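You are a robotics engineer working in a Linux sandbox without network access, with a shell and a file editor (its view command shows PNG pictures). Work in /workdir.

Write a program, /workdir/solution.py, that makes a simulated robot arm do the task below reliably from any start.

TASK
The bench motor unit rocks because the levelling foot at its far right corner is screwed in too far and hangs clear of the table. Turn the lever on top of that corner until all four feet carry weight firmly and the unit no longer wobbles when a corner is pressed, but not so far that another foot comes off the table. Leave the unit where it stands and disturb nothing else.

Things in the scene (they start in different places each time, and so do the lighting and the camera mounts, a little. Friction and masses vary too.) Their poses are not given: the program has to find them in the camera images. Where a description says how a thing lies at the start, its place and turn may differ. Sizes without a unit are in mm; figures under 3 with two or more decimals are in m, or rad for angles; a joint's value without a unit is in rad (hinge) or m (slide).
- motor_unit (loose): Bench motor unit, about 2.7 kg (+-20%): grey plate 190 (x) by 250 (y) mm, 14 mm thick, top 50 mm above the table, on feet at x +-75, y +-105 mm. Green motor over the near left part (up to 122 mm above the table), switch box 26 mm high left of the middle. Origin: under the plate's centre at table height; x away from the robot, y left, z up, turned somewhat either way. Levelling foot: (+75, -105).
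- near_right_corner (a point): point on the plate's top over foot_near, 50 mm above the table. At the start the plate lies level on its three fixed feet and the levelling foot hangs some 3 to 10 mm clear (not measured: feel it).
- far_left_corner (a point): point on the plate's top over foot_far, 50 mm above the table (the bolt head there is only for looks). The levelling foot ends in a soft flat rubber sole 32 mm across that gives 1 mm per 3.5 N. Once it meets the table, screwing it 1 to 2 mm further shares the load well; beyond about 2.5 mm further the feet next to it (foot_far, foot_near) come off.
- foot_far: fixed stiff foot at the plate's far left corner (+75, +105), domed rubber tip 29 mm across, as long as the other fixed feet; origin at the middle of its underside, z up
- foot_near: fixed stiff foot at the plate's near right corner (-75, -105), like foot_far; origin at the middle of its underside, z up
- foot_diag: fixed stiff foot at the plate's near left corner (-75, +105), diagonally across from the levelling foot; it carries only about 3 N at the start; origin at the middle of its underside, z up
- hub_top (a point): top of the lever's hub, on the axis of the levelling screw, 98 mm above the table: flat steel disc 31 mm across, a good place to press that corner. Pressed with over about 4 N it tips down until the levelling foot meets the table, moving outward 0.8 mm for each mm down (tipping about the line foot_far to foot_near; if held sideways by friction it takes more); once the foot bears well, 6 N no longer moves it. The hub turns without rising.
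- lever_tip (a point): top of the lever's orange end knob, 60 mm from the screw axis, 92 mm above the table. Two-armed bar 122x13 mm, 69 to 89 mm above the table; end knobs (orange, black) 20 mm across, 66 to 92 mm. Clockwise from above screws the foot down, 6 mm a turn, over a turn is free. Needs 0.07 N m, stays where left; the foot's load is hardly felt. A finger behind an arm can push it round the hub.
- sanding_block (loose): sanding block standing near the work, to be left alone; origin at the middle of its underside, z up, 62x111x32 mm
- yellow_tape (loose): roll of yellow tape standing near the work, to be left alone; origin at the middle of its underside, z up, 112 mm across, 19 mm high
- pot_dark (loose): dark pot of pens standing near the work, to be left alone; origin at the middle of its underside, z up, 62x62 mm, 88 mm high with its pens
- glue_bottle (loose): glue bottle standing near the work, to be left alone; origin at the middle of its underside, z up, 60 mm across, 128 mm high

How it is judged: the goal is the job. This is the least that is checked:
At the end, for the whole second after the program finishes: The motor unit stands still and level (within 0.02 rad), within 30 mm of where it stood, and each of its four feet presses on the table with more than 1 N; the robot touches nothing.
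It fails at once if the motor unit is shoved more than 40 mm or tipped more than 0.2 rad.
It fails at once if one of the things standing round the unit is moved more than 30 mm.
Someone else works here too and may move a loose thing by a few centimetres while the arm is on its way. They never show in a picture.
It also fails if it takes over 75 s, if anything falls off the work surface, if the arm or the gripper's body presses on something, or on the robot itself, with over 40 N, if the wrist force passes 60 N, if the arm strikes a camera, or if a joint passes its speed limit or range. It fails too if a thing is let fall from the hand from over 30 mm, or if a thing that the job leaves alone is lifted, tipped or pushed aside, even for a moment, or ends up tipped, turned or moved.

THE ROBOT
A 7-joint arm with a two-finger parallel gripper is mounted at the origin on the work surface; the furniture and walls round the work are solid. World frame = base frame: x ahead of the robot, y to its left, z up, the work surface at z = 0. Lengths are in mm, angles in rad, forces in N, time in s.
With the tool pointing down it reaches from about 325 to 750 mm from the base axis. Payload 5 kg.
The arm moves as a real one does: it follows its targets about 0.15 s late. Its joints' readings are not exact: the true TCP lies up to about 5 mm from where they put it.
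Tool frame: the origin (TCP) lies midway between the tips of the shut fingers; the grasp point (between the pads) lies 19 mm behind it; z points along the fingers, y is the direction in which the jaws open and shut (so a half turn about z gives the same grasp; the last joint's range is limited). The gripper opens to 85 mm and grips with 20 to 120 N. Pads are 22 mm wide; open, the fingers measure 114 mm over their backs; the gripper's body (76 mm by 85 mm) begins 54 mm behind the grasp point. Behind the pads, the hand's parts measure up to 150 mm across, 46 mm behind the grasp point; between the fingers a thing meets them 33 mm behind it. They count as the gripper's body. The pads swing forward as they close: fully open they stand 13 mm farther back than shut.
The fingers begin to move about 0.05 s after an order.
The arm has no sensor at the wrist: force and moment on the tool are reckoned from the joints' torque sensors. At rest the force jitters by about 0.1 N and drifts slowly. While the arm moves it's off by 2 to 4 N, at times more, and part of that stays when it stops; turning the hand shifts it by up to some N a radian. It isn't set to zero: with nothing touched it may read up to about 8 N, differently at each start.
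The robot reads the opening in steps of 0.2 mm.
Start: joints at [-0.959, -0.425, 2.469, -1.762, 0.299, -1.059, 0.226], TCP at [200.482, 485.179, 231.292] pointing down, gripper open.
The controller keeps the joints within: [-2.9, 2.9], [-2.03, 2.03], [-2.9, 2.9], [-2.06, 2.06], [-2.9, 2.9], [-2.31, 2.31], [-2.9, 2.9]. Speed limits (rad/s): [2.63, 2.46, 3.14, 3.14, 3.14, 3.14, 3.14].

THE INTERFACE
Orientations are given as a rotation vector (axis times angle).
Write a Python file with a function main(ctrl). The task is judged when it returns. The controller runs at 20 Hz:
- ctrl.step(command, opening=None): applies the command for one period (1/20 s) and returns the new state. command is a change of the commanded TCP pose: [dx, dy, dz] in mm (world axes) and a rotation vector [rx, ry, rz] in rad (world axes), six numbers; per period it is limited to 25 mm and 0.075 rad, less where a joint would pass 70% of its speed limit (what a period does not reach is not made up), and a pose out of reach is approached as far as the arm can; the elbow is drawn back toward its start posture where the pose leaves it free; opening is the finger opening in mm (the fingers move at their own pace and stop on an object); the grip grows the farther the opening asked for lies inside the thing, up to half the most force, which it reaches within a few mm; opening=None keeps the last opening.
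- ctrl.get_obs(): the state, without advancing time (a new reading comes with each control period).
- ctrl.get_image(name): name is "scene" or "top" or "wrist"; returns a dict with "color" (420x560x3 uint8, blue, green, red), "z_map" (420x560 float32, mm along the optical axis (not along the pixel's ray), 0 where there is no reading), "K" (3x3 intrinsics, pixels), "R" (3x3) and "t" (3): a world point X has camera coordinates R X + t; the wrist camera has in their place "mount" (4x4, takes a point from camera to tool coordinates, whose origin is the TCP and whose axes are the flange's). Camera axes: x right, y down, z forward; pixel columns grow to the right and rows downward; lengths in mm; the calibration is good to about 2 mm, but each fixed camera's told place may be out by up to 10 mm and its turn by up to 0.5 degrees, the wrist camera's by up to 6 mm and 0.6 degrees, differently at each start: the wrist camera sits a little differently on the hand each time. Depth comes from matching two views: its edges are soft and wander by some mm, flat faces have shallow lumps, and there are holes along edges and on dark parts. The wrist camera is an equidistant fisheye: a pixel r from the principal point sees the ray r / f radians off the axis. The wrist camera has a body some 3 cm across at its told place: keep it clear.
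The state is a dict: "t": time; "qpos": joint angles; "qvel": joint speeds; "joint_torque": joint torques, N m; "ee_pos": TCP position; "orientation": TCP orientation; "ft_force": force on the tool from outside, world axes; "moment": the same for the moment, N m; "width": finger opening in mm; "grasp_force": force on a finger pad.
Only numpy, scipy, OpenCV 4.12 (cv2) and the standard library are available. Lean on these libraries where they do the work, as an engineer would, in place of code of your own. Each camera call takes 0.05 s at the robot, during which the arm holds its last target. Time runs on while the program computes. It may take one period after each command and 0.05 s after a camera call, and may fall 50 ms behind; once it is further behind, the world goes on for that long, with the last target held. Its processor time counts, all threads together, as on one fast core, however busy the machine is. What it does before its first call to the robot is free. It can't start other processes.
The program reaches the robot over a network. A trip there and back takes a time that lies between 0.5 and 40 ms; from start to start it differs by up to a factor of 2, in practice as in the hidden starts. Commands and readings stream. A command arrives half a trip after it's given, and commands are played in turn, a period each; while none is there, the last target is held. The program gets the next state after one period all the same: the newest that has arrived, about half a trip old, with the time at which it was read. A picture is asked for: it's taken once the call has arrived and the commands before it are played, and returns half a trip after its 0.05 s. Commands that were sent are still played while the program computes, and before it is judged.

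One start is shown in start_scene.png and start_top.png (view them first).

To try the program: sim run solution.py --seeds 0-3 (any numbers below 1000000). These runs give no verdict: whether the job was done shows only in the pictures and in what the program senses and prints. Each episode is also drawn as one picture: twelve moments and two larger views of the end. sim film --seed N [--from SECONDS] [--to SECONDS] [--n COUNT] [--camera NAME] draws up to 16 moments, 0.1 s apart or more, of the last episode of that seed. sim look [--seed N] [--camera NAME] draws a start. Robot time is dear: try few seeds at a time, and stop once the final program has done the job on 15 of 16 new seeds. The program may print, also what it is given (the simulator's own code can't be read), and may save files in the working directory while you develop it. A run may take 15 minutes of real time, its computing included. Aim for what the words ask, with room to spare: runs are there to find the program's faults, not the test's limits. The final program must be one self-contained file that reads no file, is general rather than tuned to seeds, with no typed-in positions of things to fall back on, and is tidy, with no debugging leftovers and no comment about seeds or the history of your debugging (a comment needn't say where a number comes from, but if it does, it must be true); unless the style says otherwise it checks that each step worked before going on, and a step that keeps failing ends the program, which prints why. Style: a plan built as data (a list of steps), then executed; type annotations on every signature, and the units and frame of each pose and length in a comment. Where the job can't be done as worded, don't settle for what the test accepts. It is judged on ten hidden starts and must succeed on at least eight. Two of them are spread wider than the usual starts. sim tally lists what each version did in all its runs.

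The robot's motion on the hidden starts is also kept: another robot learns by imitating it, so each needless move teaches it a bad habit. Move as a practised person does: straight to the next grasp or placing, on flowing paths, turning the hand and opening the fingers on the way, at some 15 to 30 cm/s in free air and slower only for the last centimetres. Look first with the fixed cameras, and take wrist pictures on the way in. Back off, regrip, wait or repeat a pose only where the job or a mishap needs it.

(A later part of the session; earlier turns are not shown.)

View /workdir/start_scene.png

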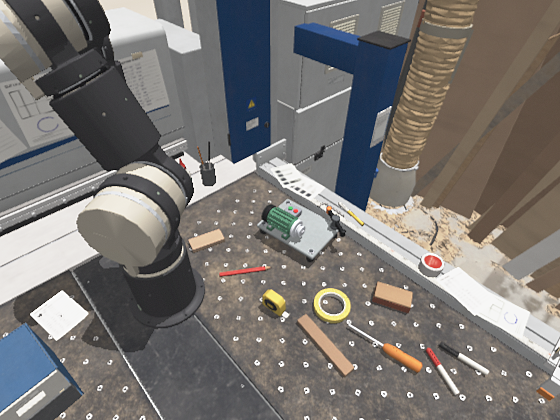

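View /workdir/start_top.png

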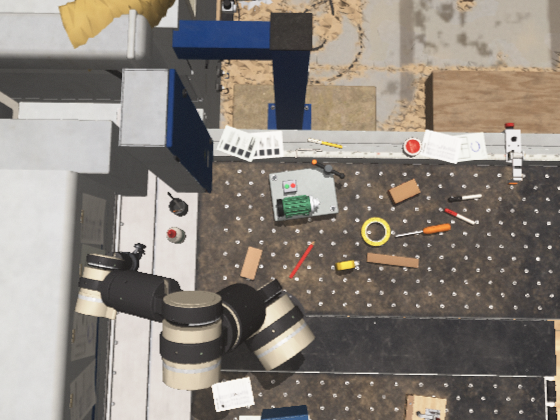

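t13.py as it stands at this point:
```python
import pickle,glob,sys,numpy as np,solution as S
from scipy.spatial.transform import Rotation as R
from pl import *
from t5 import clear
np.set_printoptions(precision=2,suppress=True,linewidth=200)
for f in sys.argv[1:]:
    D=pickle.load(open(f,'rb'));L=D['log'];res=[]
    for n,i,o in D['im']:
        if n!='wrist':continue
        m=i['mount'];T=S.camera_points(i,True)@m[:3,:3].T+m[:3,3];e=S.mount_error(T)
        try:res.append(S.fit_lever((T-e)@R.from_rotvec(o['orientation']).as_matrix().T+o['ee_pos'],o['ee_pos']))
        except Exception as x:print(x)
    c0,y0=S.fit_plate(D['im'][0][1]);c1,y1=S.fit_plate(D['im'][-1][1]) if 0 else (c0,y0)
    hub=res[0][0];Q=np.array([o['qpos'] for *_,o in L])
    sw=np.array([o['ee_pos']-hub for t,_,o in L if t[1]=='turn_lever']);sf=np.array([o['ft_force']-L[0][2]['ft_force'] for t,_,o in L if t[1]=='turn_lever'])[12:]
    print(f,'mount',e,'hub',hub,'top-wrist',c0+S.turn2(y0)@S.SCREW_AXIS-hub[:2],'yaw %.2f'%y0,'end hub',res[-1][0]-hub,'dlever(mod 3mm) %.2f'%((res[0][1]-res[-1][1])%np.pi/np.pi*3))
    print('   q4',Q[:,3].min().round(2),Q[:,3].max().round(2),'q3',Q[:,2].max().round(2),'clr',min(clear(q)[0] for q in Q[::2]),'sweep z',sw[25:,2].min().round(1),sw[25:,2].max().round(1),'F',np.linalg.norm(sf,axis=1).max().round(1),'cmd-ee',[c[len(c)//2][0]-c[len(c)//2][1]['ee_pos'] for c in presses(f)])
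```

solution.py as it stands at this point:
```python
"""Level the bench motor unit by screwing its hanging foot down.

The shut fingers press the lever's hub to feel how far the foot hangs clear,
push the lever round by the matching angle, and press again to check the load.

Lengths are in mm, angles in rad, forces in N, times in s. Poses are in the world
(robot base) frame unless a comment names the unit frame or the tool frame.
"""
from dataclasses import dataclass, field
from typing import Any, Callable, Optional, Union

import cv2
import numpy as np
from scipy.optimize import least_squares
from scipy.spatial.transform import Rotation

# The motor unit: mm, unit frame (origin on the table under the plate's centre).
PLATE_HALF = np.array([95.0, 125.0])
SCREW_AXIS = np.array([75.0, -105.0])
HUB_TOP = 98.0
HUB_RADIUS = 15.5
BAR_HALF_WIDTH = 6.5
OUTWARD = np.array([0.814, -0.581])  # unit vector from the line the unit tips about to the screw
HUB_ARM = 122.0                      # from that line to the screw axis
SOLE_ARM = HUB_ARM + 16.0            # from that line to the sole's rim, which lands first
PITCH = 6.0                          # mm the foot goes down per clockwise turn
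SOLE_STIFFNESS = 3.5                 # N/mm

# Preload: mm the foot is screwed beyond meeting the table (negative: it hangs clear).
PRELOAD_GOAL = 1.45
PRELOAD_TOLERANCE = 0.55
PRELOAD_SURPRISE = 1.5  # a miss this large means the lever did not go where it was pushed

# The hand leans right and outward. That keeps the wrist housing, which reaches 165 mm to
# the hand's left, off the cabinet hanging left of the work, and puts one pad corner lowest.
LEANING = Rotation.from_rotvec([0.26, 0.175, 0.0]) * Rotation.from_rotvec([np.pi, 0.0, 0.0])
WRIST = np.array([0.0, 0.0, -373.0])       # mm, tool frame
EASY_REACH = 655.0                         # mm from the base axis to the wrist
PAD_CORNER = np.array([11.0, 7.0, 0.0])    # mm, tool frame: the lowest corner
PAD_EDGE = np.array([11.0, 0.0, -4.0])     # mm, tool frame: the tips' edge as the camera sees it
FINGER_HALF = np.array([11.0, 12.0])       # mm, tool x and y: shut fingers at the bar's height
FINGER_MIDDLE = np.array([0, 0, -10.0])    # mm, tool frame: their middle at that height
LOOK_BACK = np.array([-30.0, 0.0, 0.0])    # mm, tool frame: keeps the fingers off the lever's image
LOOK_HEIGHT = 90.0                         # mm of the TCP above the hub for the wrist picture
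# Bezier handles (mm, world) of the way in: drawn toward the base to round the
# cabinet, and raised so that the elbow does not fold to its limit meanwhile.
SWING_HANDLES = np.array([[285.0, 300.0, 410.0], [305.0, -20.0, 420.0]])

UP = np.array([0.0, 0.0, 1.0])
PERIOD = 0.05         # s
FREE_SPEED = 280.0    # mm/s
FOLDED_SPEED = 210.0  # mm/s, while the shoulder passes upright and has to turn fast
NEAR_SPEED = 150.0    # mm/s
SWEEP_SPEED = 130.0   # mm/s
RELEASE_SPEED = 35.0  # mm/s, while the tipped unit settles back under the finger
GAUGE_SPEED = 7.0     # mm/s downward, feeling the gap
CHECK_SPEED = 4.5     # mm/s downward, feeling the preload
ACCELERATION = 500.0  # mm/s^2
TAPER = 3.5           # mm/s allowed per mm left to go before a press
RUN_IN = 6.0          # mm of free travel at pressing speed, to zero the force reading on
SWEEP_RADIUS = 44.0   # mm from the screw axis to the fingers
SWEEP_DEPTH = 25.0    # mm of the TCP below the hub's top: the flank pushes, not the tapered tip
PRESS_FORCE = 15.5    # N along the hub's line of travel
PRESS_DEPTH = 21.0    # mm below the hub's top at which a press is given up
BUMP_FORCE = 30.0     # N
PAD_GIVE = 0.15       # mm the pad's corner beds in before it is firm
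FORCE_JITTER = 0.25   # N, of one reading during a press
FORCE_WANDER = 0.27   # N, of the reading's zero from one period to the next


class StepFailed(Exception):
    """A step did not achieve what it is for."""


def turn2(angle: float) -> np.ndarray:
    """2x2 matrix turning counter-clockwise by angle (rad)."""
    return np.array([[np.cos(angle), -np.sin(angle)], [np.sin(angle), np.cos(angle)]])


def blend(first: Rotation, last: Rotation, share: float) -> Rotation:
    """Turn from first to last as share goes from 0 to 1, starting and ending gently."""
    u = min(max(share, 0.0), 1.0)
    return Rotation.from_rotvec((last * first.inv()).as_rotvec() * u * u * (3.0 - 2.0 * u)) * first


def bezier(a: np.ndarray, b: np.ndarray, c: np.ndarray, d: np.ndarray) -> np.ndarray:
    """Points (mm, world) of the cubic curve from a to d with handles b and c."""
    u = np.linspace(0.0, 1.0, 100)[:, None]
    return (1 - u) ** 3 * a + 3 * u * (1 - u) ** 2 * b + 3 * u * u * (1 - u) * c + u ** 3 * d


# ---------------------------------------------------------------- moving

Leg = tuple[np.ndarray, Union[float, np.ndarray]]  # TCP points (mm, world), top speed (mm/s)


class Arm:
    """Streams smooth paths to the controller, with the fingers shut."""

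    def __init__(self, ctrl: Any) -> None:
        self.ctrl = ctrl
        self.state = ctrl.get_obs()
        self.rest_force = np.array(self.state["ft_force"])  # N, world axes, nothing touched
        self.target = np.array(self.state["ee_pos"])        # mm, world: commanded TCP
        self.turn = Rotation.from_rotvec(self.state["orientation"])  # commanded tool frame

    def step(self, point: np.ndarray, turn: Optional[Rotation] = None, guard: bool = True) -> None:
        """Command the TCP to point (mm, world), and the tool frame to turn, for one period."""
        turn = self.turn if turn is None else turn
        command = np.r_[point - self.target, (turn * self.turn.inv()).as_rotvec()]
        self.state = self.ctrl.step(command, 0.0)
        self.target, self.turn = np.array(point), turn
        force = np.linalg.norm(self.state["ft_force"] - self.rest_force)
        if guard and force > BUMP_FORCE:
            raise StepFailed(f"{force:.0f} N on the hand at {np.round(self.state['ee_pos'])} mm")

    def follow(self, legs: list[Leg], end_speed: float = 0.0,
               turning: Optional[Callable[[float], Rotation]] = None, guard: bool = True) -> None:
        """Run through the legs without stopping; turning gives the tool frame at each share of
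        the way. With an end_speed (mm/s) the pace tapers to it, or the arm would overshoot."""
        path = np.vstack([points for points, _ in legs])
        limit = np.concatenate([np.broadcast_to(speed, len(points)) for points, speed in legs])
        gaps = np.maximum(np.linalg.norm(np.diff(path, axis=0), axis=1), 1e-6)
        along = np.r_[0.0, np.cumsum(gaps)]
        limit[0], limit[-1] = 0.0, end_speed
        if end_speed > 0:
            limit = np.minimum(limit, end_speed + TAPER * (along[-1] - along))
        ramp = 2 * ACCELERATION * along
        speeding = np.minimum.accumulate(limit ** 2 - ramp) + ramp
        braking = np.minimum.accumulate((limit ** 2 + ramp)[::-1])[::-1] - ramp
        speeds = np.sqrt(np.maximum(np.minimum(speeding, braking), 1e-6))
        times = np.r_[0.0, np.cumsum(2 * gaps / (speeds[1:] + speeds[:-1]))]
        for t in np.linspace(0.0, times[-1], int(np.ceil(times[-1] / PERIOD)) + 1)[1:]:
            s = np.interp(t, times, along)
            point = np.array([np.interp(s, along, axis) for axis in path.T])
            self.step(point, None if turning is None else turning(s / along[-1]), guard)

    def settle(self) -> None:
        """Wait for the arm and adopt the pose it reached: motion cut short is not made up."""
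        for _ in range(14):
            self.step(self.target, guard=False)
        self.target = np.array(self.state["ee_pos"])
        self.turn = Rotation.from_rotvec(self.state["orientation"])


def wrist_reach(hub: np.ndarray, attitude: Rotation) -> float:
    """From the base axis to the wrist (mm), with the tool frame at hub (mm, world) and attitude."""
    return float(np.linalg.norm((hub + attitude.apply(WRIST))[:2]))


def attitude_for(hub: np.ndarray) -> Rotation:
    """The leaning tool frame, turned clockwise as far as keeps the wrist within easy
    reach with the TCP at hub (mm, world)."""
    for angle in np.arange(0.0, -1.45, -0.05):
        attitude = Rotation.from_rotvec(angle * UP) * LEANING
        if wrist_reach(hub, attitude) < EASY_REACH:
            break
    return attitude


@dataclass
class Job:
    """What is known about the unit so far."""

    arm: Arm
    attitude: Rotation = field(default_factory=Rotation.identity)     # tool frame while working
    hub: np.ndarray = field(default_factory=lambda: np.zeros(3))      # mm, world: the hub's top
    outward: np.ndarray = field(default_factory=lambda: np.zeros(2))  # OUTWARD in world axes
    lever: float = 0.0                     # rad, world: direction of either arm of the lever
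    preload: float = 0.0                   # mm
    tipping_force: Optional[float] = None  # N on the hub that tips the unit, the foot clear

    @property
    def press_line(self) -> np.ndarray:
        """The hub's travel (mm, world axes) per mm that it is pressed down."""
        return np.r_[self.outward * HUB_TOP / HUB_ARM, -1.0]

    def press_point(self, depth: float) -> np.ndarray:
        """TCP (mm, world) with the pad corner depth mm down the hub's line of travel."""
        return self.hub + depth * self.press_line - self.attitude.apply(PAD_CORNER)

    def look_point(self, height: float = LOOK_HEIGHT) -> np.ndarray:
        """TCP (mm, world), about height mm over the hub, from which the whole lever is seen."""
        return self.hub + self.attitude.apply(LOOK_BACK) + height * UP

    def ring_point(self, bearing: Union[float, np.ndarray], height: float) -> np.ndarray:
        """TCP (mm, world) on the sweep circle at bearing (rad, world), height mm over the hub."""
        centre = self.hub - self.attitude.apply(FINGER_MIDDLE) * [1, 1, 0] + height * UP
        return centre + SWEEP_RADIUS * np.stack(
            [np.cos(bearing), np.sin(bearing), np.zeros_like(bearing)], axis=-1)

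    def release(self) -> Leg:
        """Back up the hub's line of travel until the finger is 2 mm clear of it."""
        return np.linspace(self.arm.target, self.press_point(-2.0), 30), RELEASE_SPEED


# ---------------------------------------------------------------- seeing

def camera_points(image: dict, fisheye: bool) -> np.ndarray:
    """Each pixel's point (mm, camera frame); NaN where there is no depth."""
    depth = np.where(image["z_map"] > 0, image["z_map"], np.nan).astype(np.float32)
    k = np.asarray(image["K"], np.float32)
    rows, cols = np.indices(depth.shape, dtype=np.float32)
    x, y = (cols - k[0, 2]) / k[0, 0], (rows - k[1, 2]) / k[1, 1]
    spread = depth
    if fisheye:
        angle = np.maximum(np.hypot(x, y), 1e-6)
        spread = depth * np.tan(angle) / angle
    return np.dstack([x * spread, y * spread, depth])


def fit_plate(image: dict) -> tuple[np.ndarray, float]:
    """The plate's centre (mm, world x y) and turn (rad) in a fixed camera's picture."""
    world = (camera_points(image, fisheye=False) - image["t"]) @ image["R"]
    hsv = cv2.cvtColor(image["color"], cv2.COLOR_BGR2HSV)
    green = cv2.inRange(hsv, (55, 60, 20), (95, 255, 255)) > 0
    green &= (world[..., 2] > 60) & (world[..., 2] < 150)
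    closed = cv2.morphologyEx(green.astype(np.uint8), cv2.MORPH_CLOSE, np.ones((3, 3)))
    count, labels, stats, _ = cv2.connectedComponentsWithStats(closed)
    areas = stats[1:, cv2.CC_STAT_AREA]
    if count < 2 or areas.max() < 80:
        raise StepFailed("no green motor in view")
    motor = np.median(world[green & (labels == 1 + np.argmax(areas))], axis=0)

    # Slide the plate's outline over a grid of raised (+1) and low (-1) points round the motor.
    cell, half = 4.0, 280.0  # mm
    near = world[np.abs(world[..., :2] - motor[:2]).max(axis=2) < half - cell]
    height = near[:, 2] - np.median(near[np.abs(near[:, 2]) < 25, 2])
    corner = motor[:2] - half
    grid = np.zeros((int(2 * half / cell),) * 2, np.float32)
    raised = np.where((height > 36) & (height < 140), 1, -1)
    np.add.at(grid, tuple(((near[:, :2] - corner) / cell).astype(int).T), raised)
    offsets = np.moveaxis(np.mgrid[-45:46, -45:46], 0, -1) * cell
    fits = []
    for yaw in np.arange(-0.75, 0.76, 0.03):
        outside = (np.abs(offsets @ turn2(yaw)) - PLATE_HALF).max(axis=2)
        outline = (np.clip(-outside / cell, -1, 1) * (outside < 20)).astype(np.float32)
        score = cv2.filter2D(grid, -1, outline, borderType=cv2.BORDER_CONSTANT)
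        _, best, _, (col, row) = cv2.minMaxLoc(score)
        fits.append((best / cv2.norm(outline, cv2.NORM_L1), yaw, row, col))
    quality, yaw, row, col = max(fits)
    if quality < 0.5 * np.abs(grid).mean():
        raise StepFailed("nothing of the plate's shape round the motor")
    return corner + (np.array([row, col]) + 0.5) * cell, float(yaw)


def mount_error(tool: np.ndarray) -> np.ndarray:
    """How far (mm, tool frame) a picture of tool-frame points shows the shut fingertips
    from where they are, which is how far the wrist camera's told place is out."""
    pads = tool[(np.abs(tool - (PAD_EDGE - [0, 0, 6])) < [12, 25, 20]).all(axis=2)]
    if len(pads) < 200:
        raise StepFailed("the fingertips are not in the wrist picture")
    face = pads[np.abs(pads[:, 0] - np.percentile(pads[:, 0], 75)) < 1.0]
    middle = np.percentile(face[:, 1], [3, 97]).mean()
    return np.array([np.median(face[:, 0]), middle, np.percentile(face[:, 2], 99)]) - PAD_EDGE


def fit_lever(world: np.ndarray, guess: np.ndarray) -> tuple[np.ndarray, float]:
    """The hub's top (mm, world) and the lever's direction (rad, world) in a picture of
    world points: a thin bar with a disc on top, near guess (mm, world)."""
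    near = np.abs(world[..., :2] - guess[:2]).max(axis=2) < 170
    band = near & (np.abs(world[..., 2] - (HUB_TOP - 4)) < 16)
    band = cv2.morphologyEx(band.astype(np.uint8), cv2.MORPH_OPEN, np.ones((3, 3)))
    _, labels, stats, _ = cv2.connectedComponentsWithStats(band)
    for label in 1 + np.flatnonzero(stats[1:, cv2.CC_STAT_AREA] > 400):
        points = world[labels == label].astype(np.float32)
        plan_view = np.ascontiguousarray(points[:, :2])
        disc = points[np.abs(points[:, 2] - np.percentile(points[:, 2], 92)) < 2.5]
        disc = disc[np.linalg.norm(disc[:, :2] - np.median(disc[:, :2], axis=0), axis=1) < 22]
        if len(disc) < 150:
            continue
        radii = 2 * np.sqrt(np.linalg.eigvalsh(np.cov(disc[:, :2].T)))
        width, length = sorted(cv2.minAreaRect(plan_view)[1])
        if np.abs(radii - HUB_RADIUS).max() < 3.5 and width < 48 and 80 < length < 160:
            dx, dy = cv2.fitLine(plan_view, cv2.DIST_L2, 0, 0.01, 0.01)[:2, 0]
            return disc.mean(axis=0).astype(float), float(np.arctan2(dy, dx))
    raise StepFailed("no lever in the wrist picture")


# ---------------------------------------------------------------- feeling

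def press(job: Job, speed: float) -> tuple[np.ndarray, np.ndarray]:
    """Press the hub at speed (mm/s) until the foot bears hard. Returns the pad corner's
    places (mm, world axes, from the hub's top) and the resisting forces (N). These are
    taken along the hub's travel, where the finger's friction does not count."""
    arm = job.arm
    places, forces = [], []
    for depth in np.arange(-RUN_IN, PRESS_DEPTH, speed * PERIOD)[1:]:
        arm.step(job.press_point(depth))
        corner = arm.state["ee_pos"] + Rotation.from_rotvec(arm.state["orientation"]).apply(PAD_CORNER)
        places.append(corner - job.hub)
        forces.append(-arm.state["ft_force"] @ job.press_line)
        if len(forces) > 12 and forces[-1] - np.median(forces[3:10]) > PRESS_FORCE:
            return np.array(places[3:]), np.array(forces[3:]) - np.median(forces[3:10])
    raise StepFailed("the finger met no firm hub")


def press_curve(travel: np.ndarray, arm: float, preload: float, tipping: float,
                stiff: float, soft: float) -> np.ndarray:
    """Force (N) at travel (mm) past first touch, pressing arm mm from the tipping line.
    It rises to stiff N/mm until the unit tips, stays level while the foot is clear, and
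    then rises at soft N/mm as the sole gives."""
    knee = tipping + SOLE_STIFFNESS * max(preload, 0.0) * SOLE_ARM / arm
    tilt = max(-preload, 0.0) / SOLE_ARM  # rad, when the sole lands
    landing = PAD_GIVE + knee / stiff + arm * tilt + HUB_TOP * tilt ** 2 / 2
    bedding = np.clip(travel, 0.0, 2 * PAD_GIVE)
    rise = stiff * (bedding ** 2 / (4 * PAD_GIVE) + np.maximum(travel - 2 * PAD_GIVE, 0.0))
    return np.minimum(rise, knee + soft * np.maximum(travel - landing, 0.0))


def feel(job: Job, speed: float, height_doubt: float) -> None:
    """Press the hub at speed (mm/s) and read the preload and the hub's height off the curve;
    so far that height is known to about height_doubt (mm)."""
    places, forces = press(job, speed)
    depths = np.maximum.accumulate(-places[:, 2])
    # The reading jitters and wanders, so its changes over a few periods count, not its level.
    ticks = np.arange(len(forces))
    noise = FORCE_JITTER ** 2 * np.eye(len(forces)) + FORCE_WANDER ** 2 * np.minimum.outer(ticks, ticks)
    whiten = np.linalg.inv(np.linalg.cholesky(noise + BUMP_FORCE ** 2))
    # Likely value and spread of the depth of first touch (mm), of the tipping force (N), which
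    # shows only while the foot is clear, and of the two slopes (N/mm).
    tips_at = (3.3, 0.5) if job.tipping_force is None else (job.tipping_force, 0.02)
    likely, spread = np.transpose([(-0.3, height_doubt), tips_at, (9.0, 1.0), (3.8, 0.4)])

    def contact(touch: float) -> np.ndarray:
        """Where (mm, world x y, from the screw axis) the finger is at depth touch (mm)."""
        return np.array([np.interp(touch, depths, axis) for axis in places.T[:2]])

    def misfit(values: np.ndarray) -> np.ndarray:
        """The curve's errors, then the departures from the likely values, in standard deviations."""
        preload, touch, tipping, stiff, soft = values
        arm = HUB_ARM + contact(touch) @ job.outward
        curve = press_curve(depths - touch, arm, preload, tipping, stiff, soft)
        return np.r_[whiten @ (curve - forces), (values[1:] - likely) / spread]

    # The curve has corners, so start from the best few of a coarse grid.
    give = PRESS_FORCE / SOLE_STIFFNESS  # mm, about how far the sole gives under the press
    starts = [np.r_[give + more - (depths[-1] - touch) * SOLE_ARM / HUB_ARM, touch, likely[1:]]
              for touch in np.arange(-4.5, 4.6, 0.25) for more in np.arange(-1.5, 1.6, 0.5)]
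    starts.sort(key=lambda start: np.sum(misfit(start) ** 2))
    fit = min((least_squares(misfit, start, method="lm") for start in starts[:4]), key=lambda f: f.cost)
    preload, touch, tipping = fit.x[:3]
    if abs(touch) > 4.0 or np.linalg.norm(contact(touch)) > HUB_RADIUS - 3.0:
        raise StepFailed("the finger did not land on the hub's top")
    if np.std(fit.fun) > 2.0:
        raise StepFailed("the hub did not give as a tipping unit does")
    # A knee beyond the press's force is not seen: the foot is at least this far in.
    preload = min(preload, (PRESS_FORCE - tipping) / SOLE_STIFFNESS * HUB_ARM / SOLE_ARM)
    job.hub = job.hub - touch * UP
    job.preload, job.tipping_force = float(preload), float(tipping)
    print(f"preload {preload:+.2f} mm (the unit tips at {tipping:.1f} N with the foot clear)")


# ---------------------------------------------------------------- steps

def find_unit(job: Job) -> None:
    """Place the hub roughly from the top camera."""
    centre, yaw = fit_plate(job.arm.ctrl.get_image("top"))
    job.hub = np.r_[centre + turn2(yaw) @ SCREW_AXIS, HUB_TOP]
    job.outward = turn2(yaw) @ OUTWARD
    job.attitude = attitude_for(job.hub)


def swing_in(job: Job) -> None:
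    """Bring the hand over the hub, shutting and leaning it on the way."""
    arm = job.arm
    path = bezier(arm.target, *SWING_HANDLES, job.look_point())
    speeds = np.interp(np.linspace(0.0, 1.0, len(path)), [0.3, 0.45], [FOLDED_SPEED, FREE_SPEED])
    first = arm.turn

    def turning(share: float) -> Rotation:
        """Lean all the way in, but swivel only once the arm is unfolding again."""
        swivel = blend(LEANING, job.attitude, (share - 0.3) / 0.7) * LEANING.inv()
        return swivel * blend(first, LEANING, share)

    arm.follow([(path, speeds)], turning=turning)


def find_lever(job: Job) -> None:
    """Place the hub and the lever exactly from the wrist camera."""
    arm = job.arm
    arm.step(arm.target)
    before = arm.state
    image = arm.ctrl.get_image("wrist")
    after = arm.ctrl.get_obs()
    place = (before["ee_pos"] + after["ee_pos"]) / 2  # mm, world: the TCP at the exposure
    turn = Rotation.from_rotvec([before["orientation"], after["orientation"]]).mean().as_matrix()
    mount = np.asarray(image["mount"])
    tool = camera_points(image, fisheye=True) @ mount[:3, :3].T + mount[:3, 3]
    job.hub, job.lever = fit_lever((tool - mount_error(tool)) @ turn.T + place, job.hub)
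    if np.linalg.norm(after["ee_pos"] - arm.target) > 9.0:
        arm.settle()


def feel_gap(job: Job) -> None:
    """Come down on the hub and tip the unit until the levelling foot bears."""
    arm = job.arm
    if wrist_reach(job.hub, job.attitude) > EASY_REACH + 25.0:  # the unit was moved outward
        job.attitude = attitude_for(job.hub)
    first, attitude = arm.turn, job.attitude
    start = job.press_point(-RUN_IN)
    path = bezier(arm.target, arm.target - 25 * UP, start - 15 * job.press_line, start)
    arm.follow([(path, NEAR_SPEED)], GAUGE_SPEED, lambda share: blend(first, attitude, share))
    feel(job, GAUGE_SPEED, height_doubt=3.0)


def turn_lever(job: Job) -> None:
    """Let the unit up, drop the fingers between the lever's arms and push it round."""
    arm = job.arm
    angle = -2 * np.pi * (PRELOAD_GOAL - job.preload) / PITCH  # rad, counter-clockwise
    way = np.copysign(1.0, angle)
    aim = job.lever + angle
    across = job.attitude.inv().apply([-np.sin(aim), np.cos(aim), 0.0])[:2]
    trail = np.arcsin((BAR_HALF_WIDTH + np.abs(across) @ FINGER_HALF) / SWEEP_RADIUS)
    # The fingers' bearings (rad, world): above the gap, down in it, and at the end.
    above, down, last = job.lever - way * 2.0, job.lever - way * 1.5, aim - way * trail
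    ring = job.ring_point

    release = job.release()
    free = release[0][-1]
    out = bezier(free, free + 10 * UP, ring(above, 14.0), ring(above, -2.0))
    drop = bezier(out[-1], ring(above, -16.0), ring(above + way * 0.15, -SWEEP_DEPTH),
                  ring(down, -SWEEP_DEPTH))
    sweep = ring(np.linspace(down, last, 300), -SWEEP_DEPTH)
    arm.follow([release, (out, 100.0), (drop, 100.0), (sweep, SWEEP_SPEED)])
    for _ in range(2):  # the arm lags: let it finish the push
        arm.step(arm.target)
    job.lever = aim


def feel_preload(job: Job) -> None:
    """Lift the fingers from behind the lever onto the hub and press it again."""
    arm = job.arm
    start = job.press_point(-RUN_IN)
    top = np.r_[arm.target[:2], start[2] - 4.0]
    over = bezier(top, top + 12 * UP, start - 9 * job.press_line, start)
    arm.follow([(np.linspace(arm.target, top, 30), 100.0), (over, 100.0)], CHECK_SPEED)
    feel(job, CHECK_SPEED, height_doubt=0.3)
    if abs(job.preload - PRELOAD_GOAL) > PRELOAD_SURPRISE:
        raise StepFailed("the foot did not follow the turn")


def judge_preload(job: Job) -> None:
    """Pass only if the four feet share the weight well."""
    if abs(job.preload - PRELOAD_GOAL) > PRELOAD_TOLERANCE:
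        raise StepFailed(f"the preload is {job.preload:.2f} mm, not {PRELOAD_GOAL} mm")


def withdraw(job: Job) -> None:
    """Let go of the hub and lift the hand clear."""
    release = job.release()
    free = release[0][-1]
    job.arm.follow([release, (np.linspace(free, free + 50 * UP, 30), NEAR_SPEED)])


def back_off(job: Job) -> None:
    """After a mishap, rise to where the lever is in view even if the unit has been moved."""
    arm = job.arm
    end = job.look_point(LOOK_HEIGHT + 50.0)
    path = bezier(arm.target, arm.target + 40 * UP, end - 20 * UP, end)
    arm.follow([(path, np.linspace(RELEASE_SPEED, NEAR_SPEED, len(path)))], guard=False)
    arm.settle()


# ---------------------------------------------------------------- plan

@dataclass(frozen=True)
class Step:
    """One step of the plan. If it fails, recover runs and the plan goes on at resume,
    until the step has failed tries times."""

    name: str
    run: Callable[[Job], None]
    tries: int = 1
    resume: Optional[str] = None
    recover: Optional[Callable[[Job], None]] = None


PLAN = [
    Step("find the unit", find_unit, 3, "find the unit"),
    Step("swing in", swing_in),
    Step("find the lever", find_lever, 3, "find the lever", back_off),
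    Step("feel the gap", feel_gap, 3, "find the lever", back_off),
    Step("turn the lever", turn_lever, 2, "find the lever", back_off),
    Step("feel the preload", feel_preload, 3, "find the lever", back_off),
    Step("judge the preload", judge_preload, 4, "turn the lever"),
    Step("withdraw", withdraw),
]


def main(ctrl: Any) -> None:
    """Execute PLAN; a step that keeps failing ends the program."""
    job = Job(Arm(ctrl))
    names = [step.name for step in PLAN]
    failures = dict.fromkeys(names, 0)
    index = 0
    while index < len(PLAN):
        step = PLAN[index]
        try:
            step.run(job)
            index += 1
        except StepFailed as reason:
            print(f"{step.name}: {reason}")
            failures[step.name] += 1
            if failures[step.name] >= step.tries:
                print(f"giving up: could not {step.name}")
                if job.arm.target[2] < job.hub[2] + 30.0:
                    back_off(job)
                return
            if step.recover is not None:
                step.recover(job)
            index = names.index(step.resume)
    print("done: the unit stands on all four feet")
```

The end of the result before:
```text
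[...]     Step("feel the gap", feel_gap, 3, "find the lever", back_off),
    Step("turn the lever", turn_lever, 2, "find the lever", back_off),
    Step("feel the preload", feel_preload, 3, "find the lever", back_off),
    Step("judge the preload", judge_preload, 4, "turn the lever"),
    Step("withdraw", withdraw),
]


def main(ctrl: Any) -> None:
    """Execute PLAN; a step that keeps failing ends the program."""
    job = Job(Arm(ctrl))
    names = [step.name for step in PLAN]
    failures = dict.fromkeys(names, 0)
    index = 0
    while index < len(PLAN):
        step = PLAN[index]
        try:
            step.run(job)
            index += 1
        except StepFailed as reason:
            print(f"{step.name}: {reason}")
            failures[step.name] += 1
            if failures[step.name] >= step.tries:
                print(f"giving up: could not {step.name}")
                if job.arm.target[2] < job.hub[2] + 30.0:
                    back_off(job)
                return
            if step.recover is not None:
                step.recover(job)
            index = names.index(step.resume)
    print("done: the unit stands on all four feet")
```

```bash
cd /workdir; sed -i 's/^PRELOAD_GOAL = 1.45/PRELOAD_GOAL = 1.4/' solution.py; sim run solution.py --seeds 100-107 | grep -v drawn
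```

```text
seed 100: ran (15.81 s, 0.08 s of it while the program computed)
  peaks (forces smoothed over 0.04 s; joint_speed as a share of its limit): {'wrist_N': 14.12, 'joint_speed': 0.54}
  printed:
    preload -2.17 mm (the unit tips at 3.7 N with the foot clear)
    preload +1.38 mm (the unit tips at 3.7 N with the foot clear)
    done: the unit stands on all four feet
seed 101: ran (18.13 s, 0.08 s of it while the program computed)
  peaks (forces smoothed over 0.04 s; joint_speed as a share of its limit): {'wrist_N': 13.78, 'joint_speed': 0.54}
  printed:
    preload -6.35 mm (the unit tips at 3.4 N with the foot clear)
    preload +1.75 mm (the unit tips at 3.4 N with the foot clear)
    done: the unit stands on all four feet
seed 102: ran (16.97 s, 0.08 s of it while the program computed)
  peaks (forces smoothed over 0.04 s; joint_speed as a share of its limit): {'wrist_N': 14.25, 'joint_speed': 0.54}
  printed:
    preload -4.20 mm (the unit tips at 3.0 N with the foot clear)
    preload +1.14 mm (the unit tips at 3.0 N with the foot clear)
    done: the unit stands on all four feet
seed 103: ran (16.47 s, 0.09 s of it while the program computed)
  peaks (forces smoothed over 0.04 s; joint_speed as a share of its limit): {'wrist_N': 14.96, 'joint_speed': 0.55}
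  printed:
    preload -3.16 mm (the unit tips at 3.0 N with the foot clear)
    preload +1.50 mm (the unit tips at 3.0 N with the foot clear)
    done: the unit stands on all four feet
seed 104: ran (18.39 s, 0.07 s of it while the program computed)
  peaks (forces smoothed over 0.04 s; joint_speed as a share of its limit): {'wrist_N': 15.8, 'joint_speed': 0.55}
  printed:
    preload -5.97 mm (the unit tips at 3.3 N with the foot clear)
    preload +1.70 mm (the unit tips at 3.3 N with the foot clear)
    done: the unit stands on all four feet
seed 105: ran (18.11 s, 0.07 s of it while the program computed)
  peaks (forces smoothed over 0.04 s; joint_speed as a share of its limit): {'wrist_N': 16.27, 'joint_speed': 0.55}
  printed:
    preload -5.72 mm (the unit tips at 2.4 N with the foot clear)
    preload +1.28 mm (the unit tips at 2.4 N with the foot clear)
    done: the unit stands on all four feet
seed 106: ran (16.14 s, 0.07 s of it while the program computed)
  peaks (forces smoothed over 0.04 s; joint_speed as a share of its limit): {'wrist_N': 16.91, 'joint_speed': 0.55}
  printed:
    preload -2.56 mm (the unit tips at 2.9 N with the foot clear)
    preload +1.79 mm (the unit tips at 2.9 N with the foot clear)
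    done: the unit stands on all four feet
seed 107: ran (18.51 s, 0.09 s of it while the program computed)
  peaks (forces smoothed over 0.04 s; joint_speed as a share of its limit): {'wrist_N': 15.17, 'joint_speed': 0.54}
  printed:
    preload -6.50 mm (the unit tips at 3.4 N with the foot clear)
    preload +1.25 mm (the unit tips at 3.4 N with the foot clear)
    done: the unit stands on all four feet
8 run
```

```bash
cd /workdir; sim run solution.py --seeds 108-115; sim tally
```

```text
seed 108: ran (18.69 s, 0.11 s of it while the program computed)
  peaks (forces smoothed over 0.04 s; joint_speed as a share of its limit): {'wrist_N': 14.1, 'joint_speed': 0.54}
  printed:
    preload -6.87 mm (the unit tips at 2.9 N with the foot clear)
    preload +1.32 mm (the unit tips at 2.9 N with the foot clear)
    done: the unit stands on all four feet
seed 109: ran (17.82 s, 0.1 s of it while the program computed)
  peaks (forces smoothed over 0.04 s; joint_speed as a share of its limit): {'wrist_N': 13.31, 'joint_speed': 0.55}
  printed:
    preload -4.53 mm (the unit tips at 3.3 N with the foot clear)
    preload +0.98 mm (the unit tips at 3.3 N with the foot clear)
    done: the unit stands on all four feet
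seed 110: ran (18.46 s, 0.09 s of it while the program computed)
  peaks (forces smoothed over 0.04 s; joint_speed as a share of its limit): {'wrist_N': 14.4, 'joint_speed': 0.54}
  printed:
    preload -6.86 mm (the unit tips at 3.8 N with the foot clear)
    preload +1.76 mm (the unit tips at 3.8 N with the foot clear)
    done: the unit stands on all four feet
seed 111: ran (29.21 s, 0.15 s of it while the program computed)
  peaks (forces smoothed over 0.04 s; joint_speed as a share of its limit): {'wrist_N': 17.18, 'joint_speed': 0.55}
  printed:
    preload -0.37 mm (the unit tips at 2.7 N with the foot clear)
    preload -0.27 mm (the unit tips at 2.7 N with the foot clear)
    feel the preload: the foot did not follow the turn
    preload -1.80 mm (the unit tips at 2.7 N with the foot clear)
    preload +1.09 mm (the unit tips at 2.7 N with the foot clear)
    done: the unit stands on all four feet
seed 112: ran (18.94 s, 0.07 s of it while the program computed)
  peaks (forces smoothed over 0.04 s; joint_speed as a share of its limit): {'wrist_N': 13.71, 'joint_speed': 0.54}
  printed:
    preload -7.78 mm (the unit tips at 3.3 N with the foot clear)
    preload +1.50 mm (the unit tips at 3.3 N with the foot clear)
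    done: the unit stands on all four feet
seed 113: ran (18.06 s, 0.09 s of it while the program computed)
  peaks (forces smoothed over 0.04 s; joint_speed as a share of its limit): {'wrist_N': 15.5, 'joint_speed': 0.55}
  printed:
    preload -5.29 mm (the unit tips at 3.4 N with the foot clear)
    preload +1.43 mm (the unit tips at 3.4 N with the foot clear)
    done: the unit stands on all four feet
seed 114: ran (19.22 s, 0.09 s of it while the program computed)
  peaks (forces smoothed over 0.04 s; joint_speed as a share of its limit): {'wrist_N': 14.95, 'joint_speed': 0.55}
  printed:
    preload -7.60 mm (the unit tips at 3.5 N with the foot clear)
    preload +1.39 mm (the unit tips at 3.5 N with the foot clear)
    done: the unit stands on all four feet
seed 115: ran (18.13 s, 0.09 s of it while the program computed)
  peaks (forces smoothed over 0.04 s; joint_speed as a share of its limit): {'wrist_N': 12.79, 'joint_speed': 0.55}
  printed:
    preload -5.03 mm (the unit tips at 3.2 N with the foot clear)
    preload +1.45 mm (the unit tips at 3.2 N with the foot clear)
    done: the unit stands on all four feet
seed 108 drawn, picture: /workdir/pics/film_31_108.png
seed 109 drawn, picture: /workdir/pics/film_31_109.png
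seed 110 drawn, picture: /workdir/pics/film_31_110.png
seed 111 drawn, picture: /workdir/pics/film_31_111.png
seed 112 drawn, picture: /workdir/pics/film_31_112.png
seed 113 drawn, picture: /workdir/pics/film_31_113.png
seed 114 drawn, picture: /workdir/pics/film_31_114.png
seed 115 drawn, picture: /workdir/pics/film_31_115.png
8 run
version 1, cap.py: 1 runs, on seeds 0; peak wrist force 0 N, highest fall 0 mm, largest shift of a thing to be left alone 1 mm
version 2, ex1.py: 1 runs, on seeds 1; peak wrist force 2 N, highest fall 0 mm, largest shift of a thing to be left alone 1 mm
version 3, dev.py: 2 runs, on seeds 1-2; peak wrist force 16 N, highest fall 0 mm, largest shift of a thing to be left alone 1 mm
version 4, ex2.py: 1 runs, on seeds 3; peak wrist force 25 N, highest fall 0 mm, largest shift of a thing to be left alone 1 mm
version 5, dev.py: 4 runs, on seeds 4-7; peak wrist force 14 N, highest fall 0 mm, largest shift of a thing to be left alone 1 mm
version 6, dev.py: 1 runs, on seeds 6; peak wrist force 13 N, highest fall 0 mm, largest shift of a thing to be left alone 1 mm
version 7, fault.py: 1 runs, on seeds 8; peak wrist force 14 N, highest fall 0 mm, largest shift of a thing to be left alone 1 mm
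version 8, dev.py: 4 runs, on seeds 10-13; peak wrist force 15 N, highest fall 0 mm, largest shift of a thing to be left alone 1 mm
version 9, solution.py as it stands: 16 runs, on seeds 100-115; peak wrist force 17 N, highest fall 0 mm, largest shift of a thing to be left alone 1 mm
```

```bash
cd /workdir; cat solution.py wrap.txt > dev.py; sim run dev.py --seeds 111-111; python3 pl.py d/r013*; python3 t13.py d/r013*
```

View /workdir/pics/z.png

View /workdir/pics/film_31_111.png

```text
seed 111: ran (17.33 s, 0.12 s of it while the program computed)
  peaks (forces smoothed over 0.04 s; joint_speed as a share of its limit): {'wrist_N': 15.04, 'joint_speed': 0.55}
  printed:
    preload -3.74 mm (the unit tips at 2.6 N with the foot clear)
    preload +1.42 mm (the unit tips at 2.6 N with the foot clear)
    done: the unit stands on all four feet
    /workdir/d/r013_16612.pkl
seed 111 drawn, picture: /workdir/pics/film_32_111.png
1 run
d/r013_16612.pkl mount [-2.84  0.48 -1.89] hub [ 541.9  -195.31   98.51] top-wrist [-3.79 -7.19] yaw -0.06 end hub [-1.58  3.16  4.5 ] dlever(mod 3mm) 2.09
   q4 -2.0 -1.38 q3 2.82 clr 70 sweep z -26.3 -21.9 F 7.5 cmd-ee [array([ 0.8 , -1.04, -1.32]), array([ 0.41, -0.58, -0.87])]
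```

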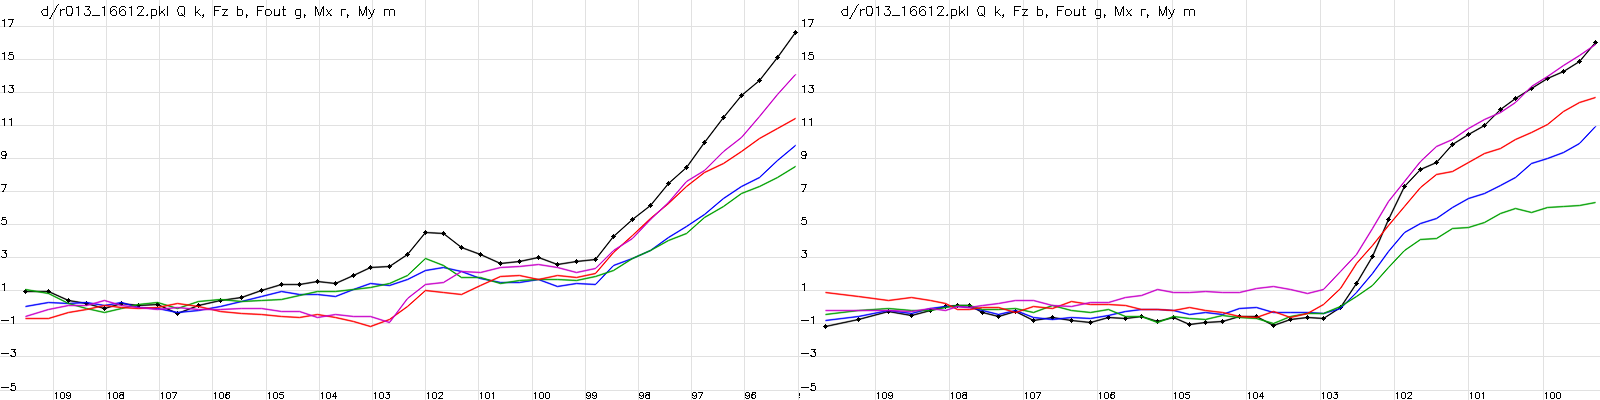

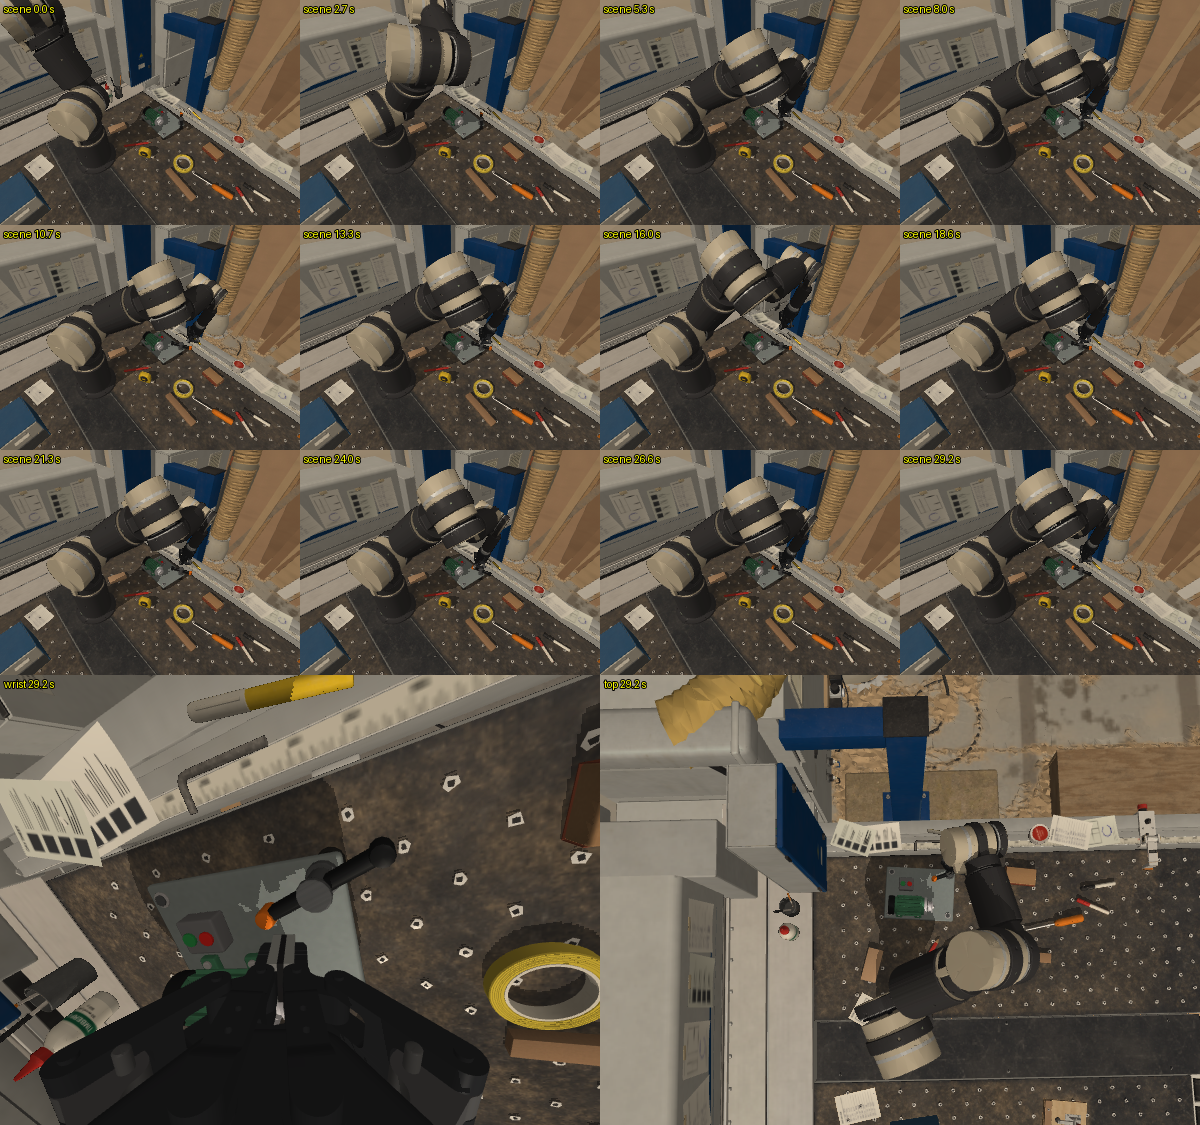

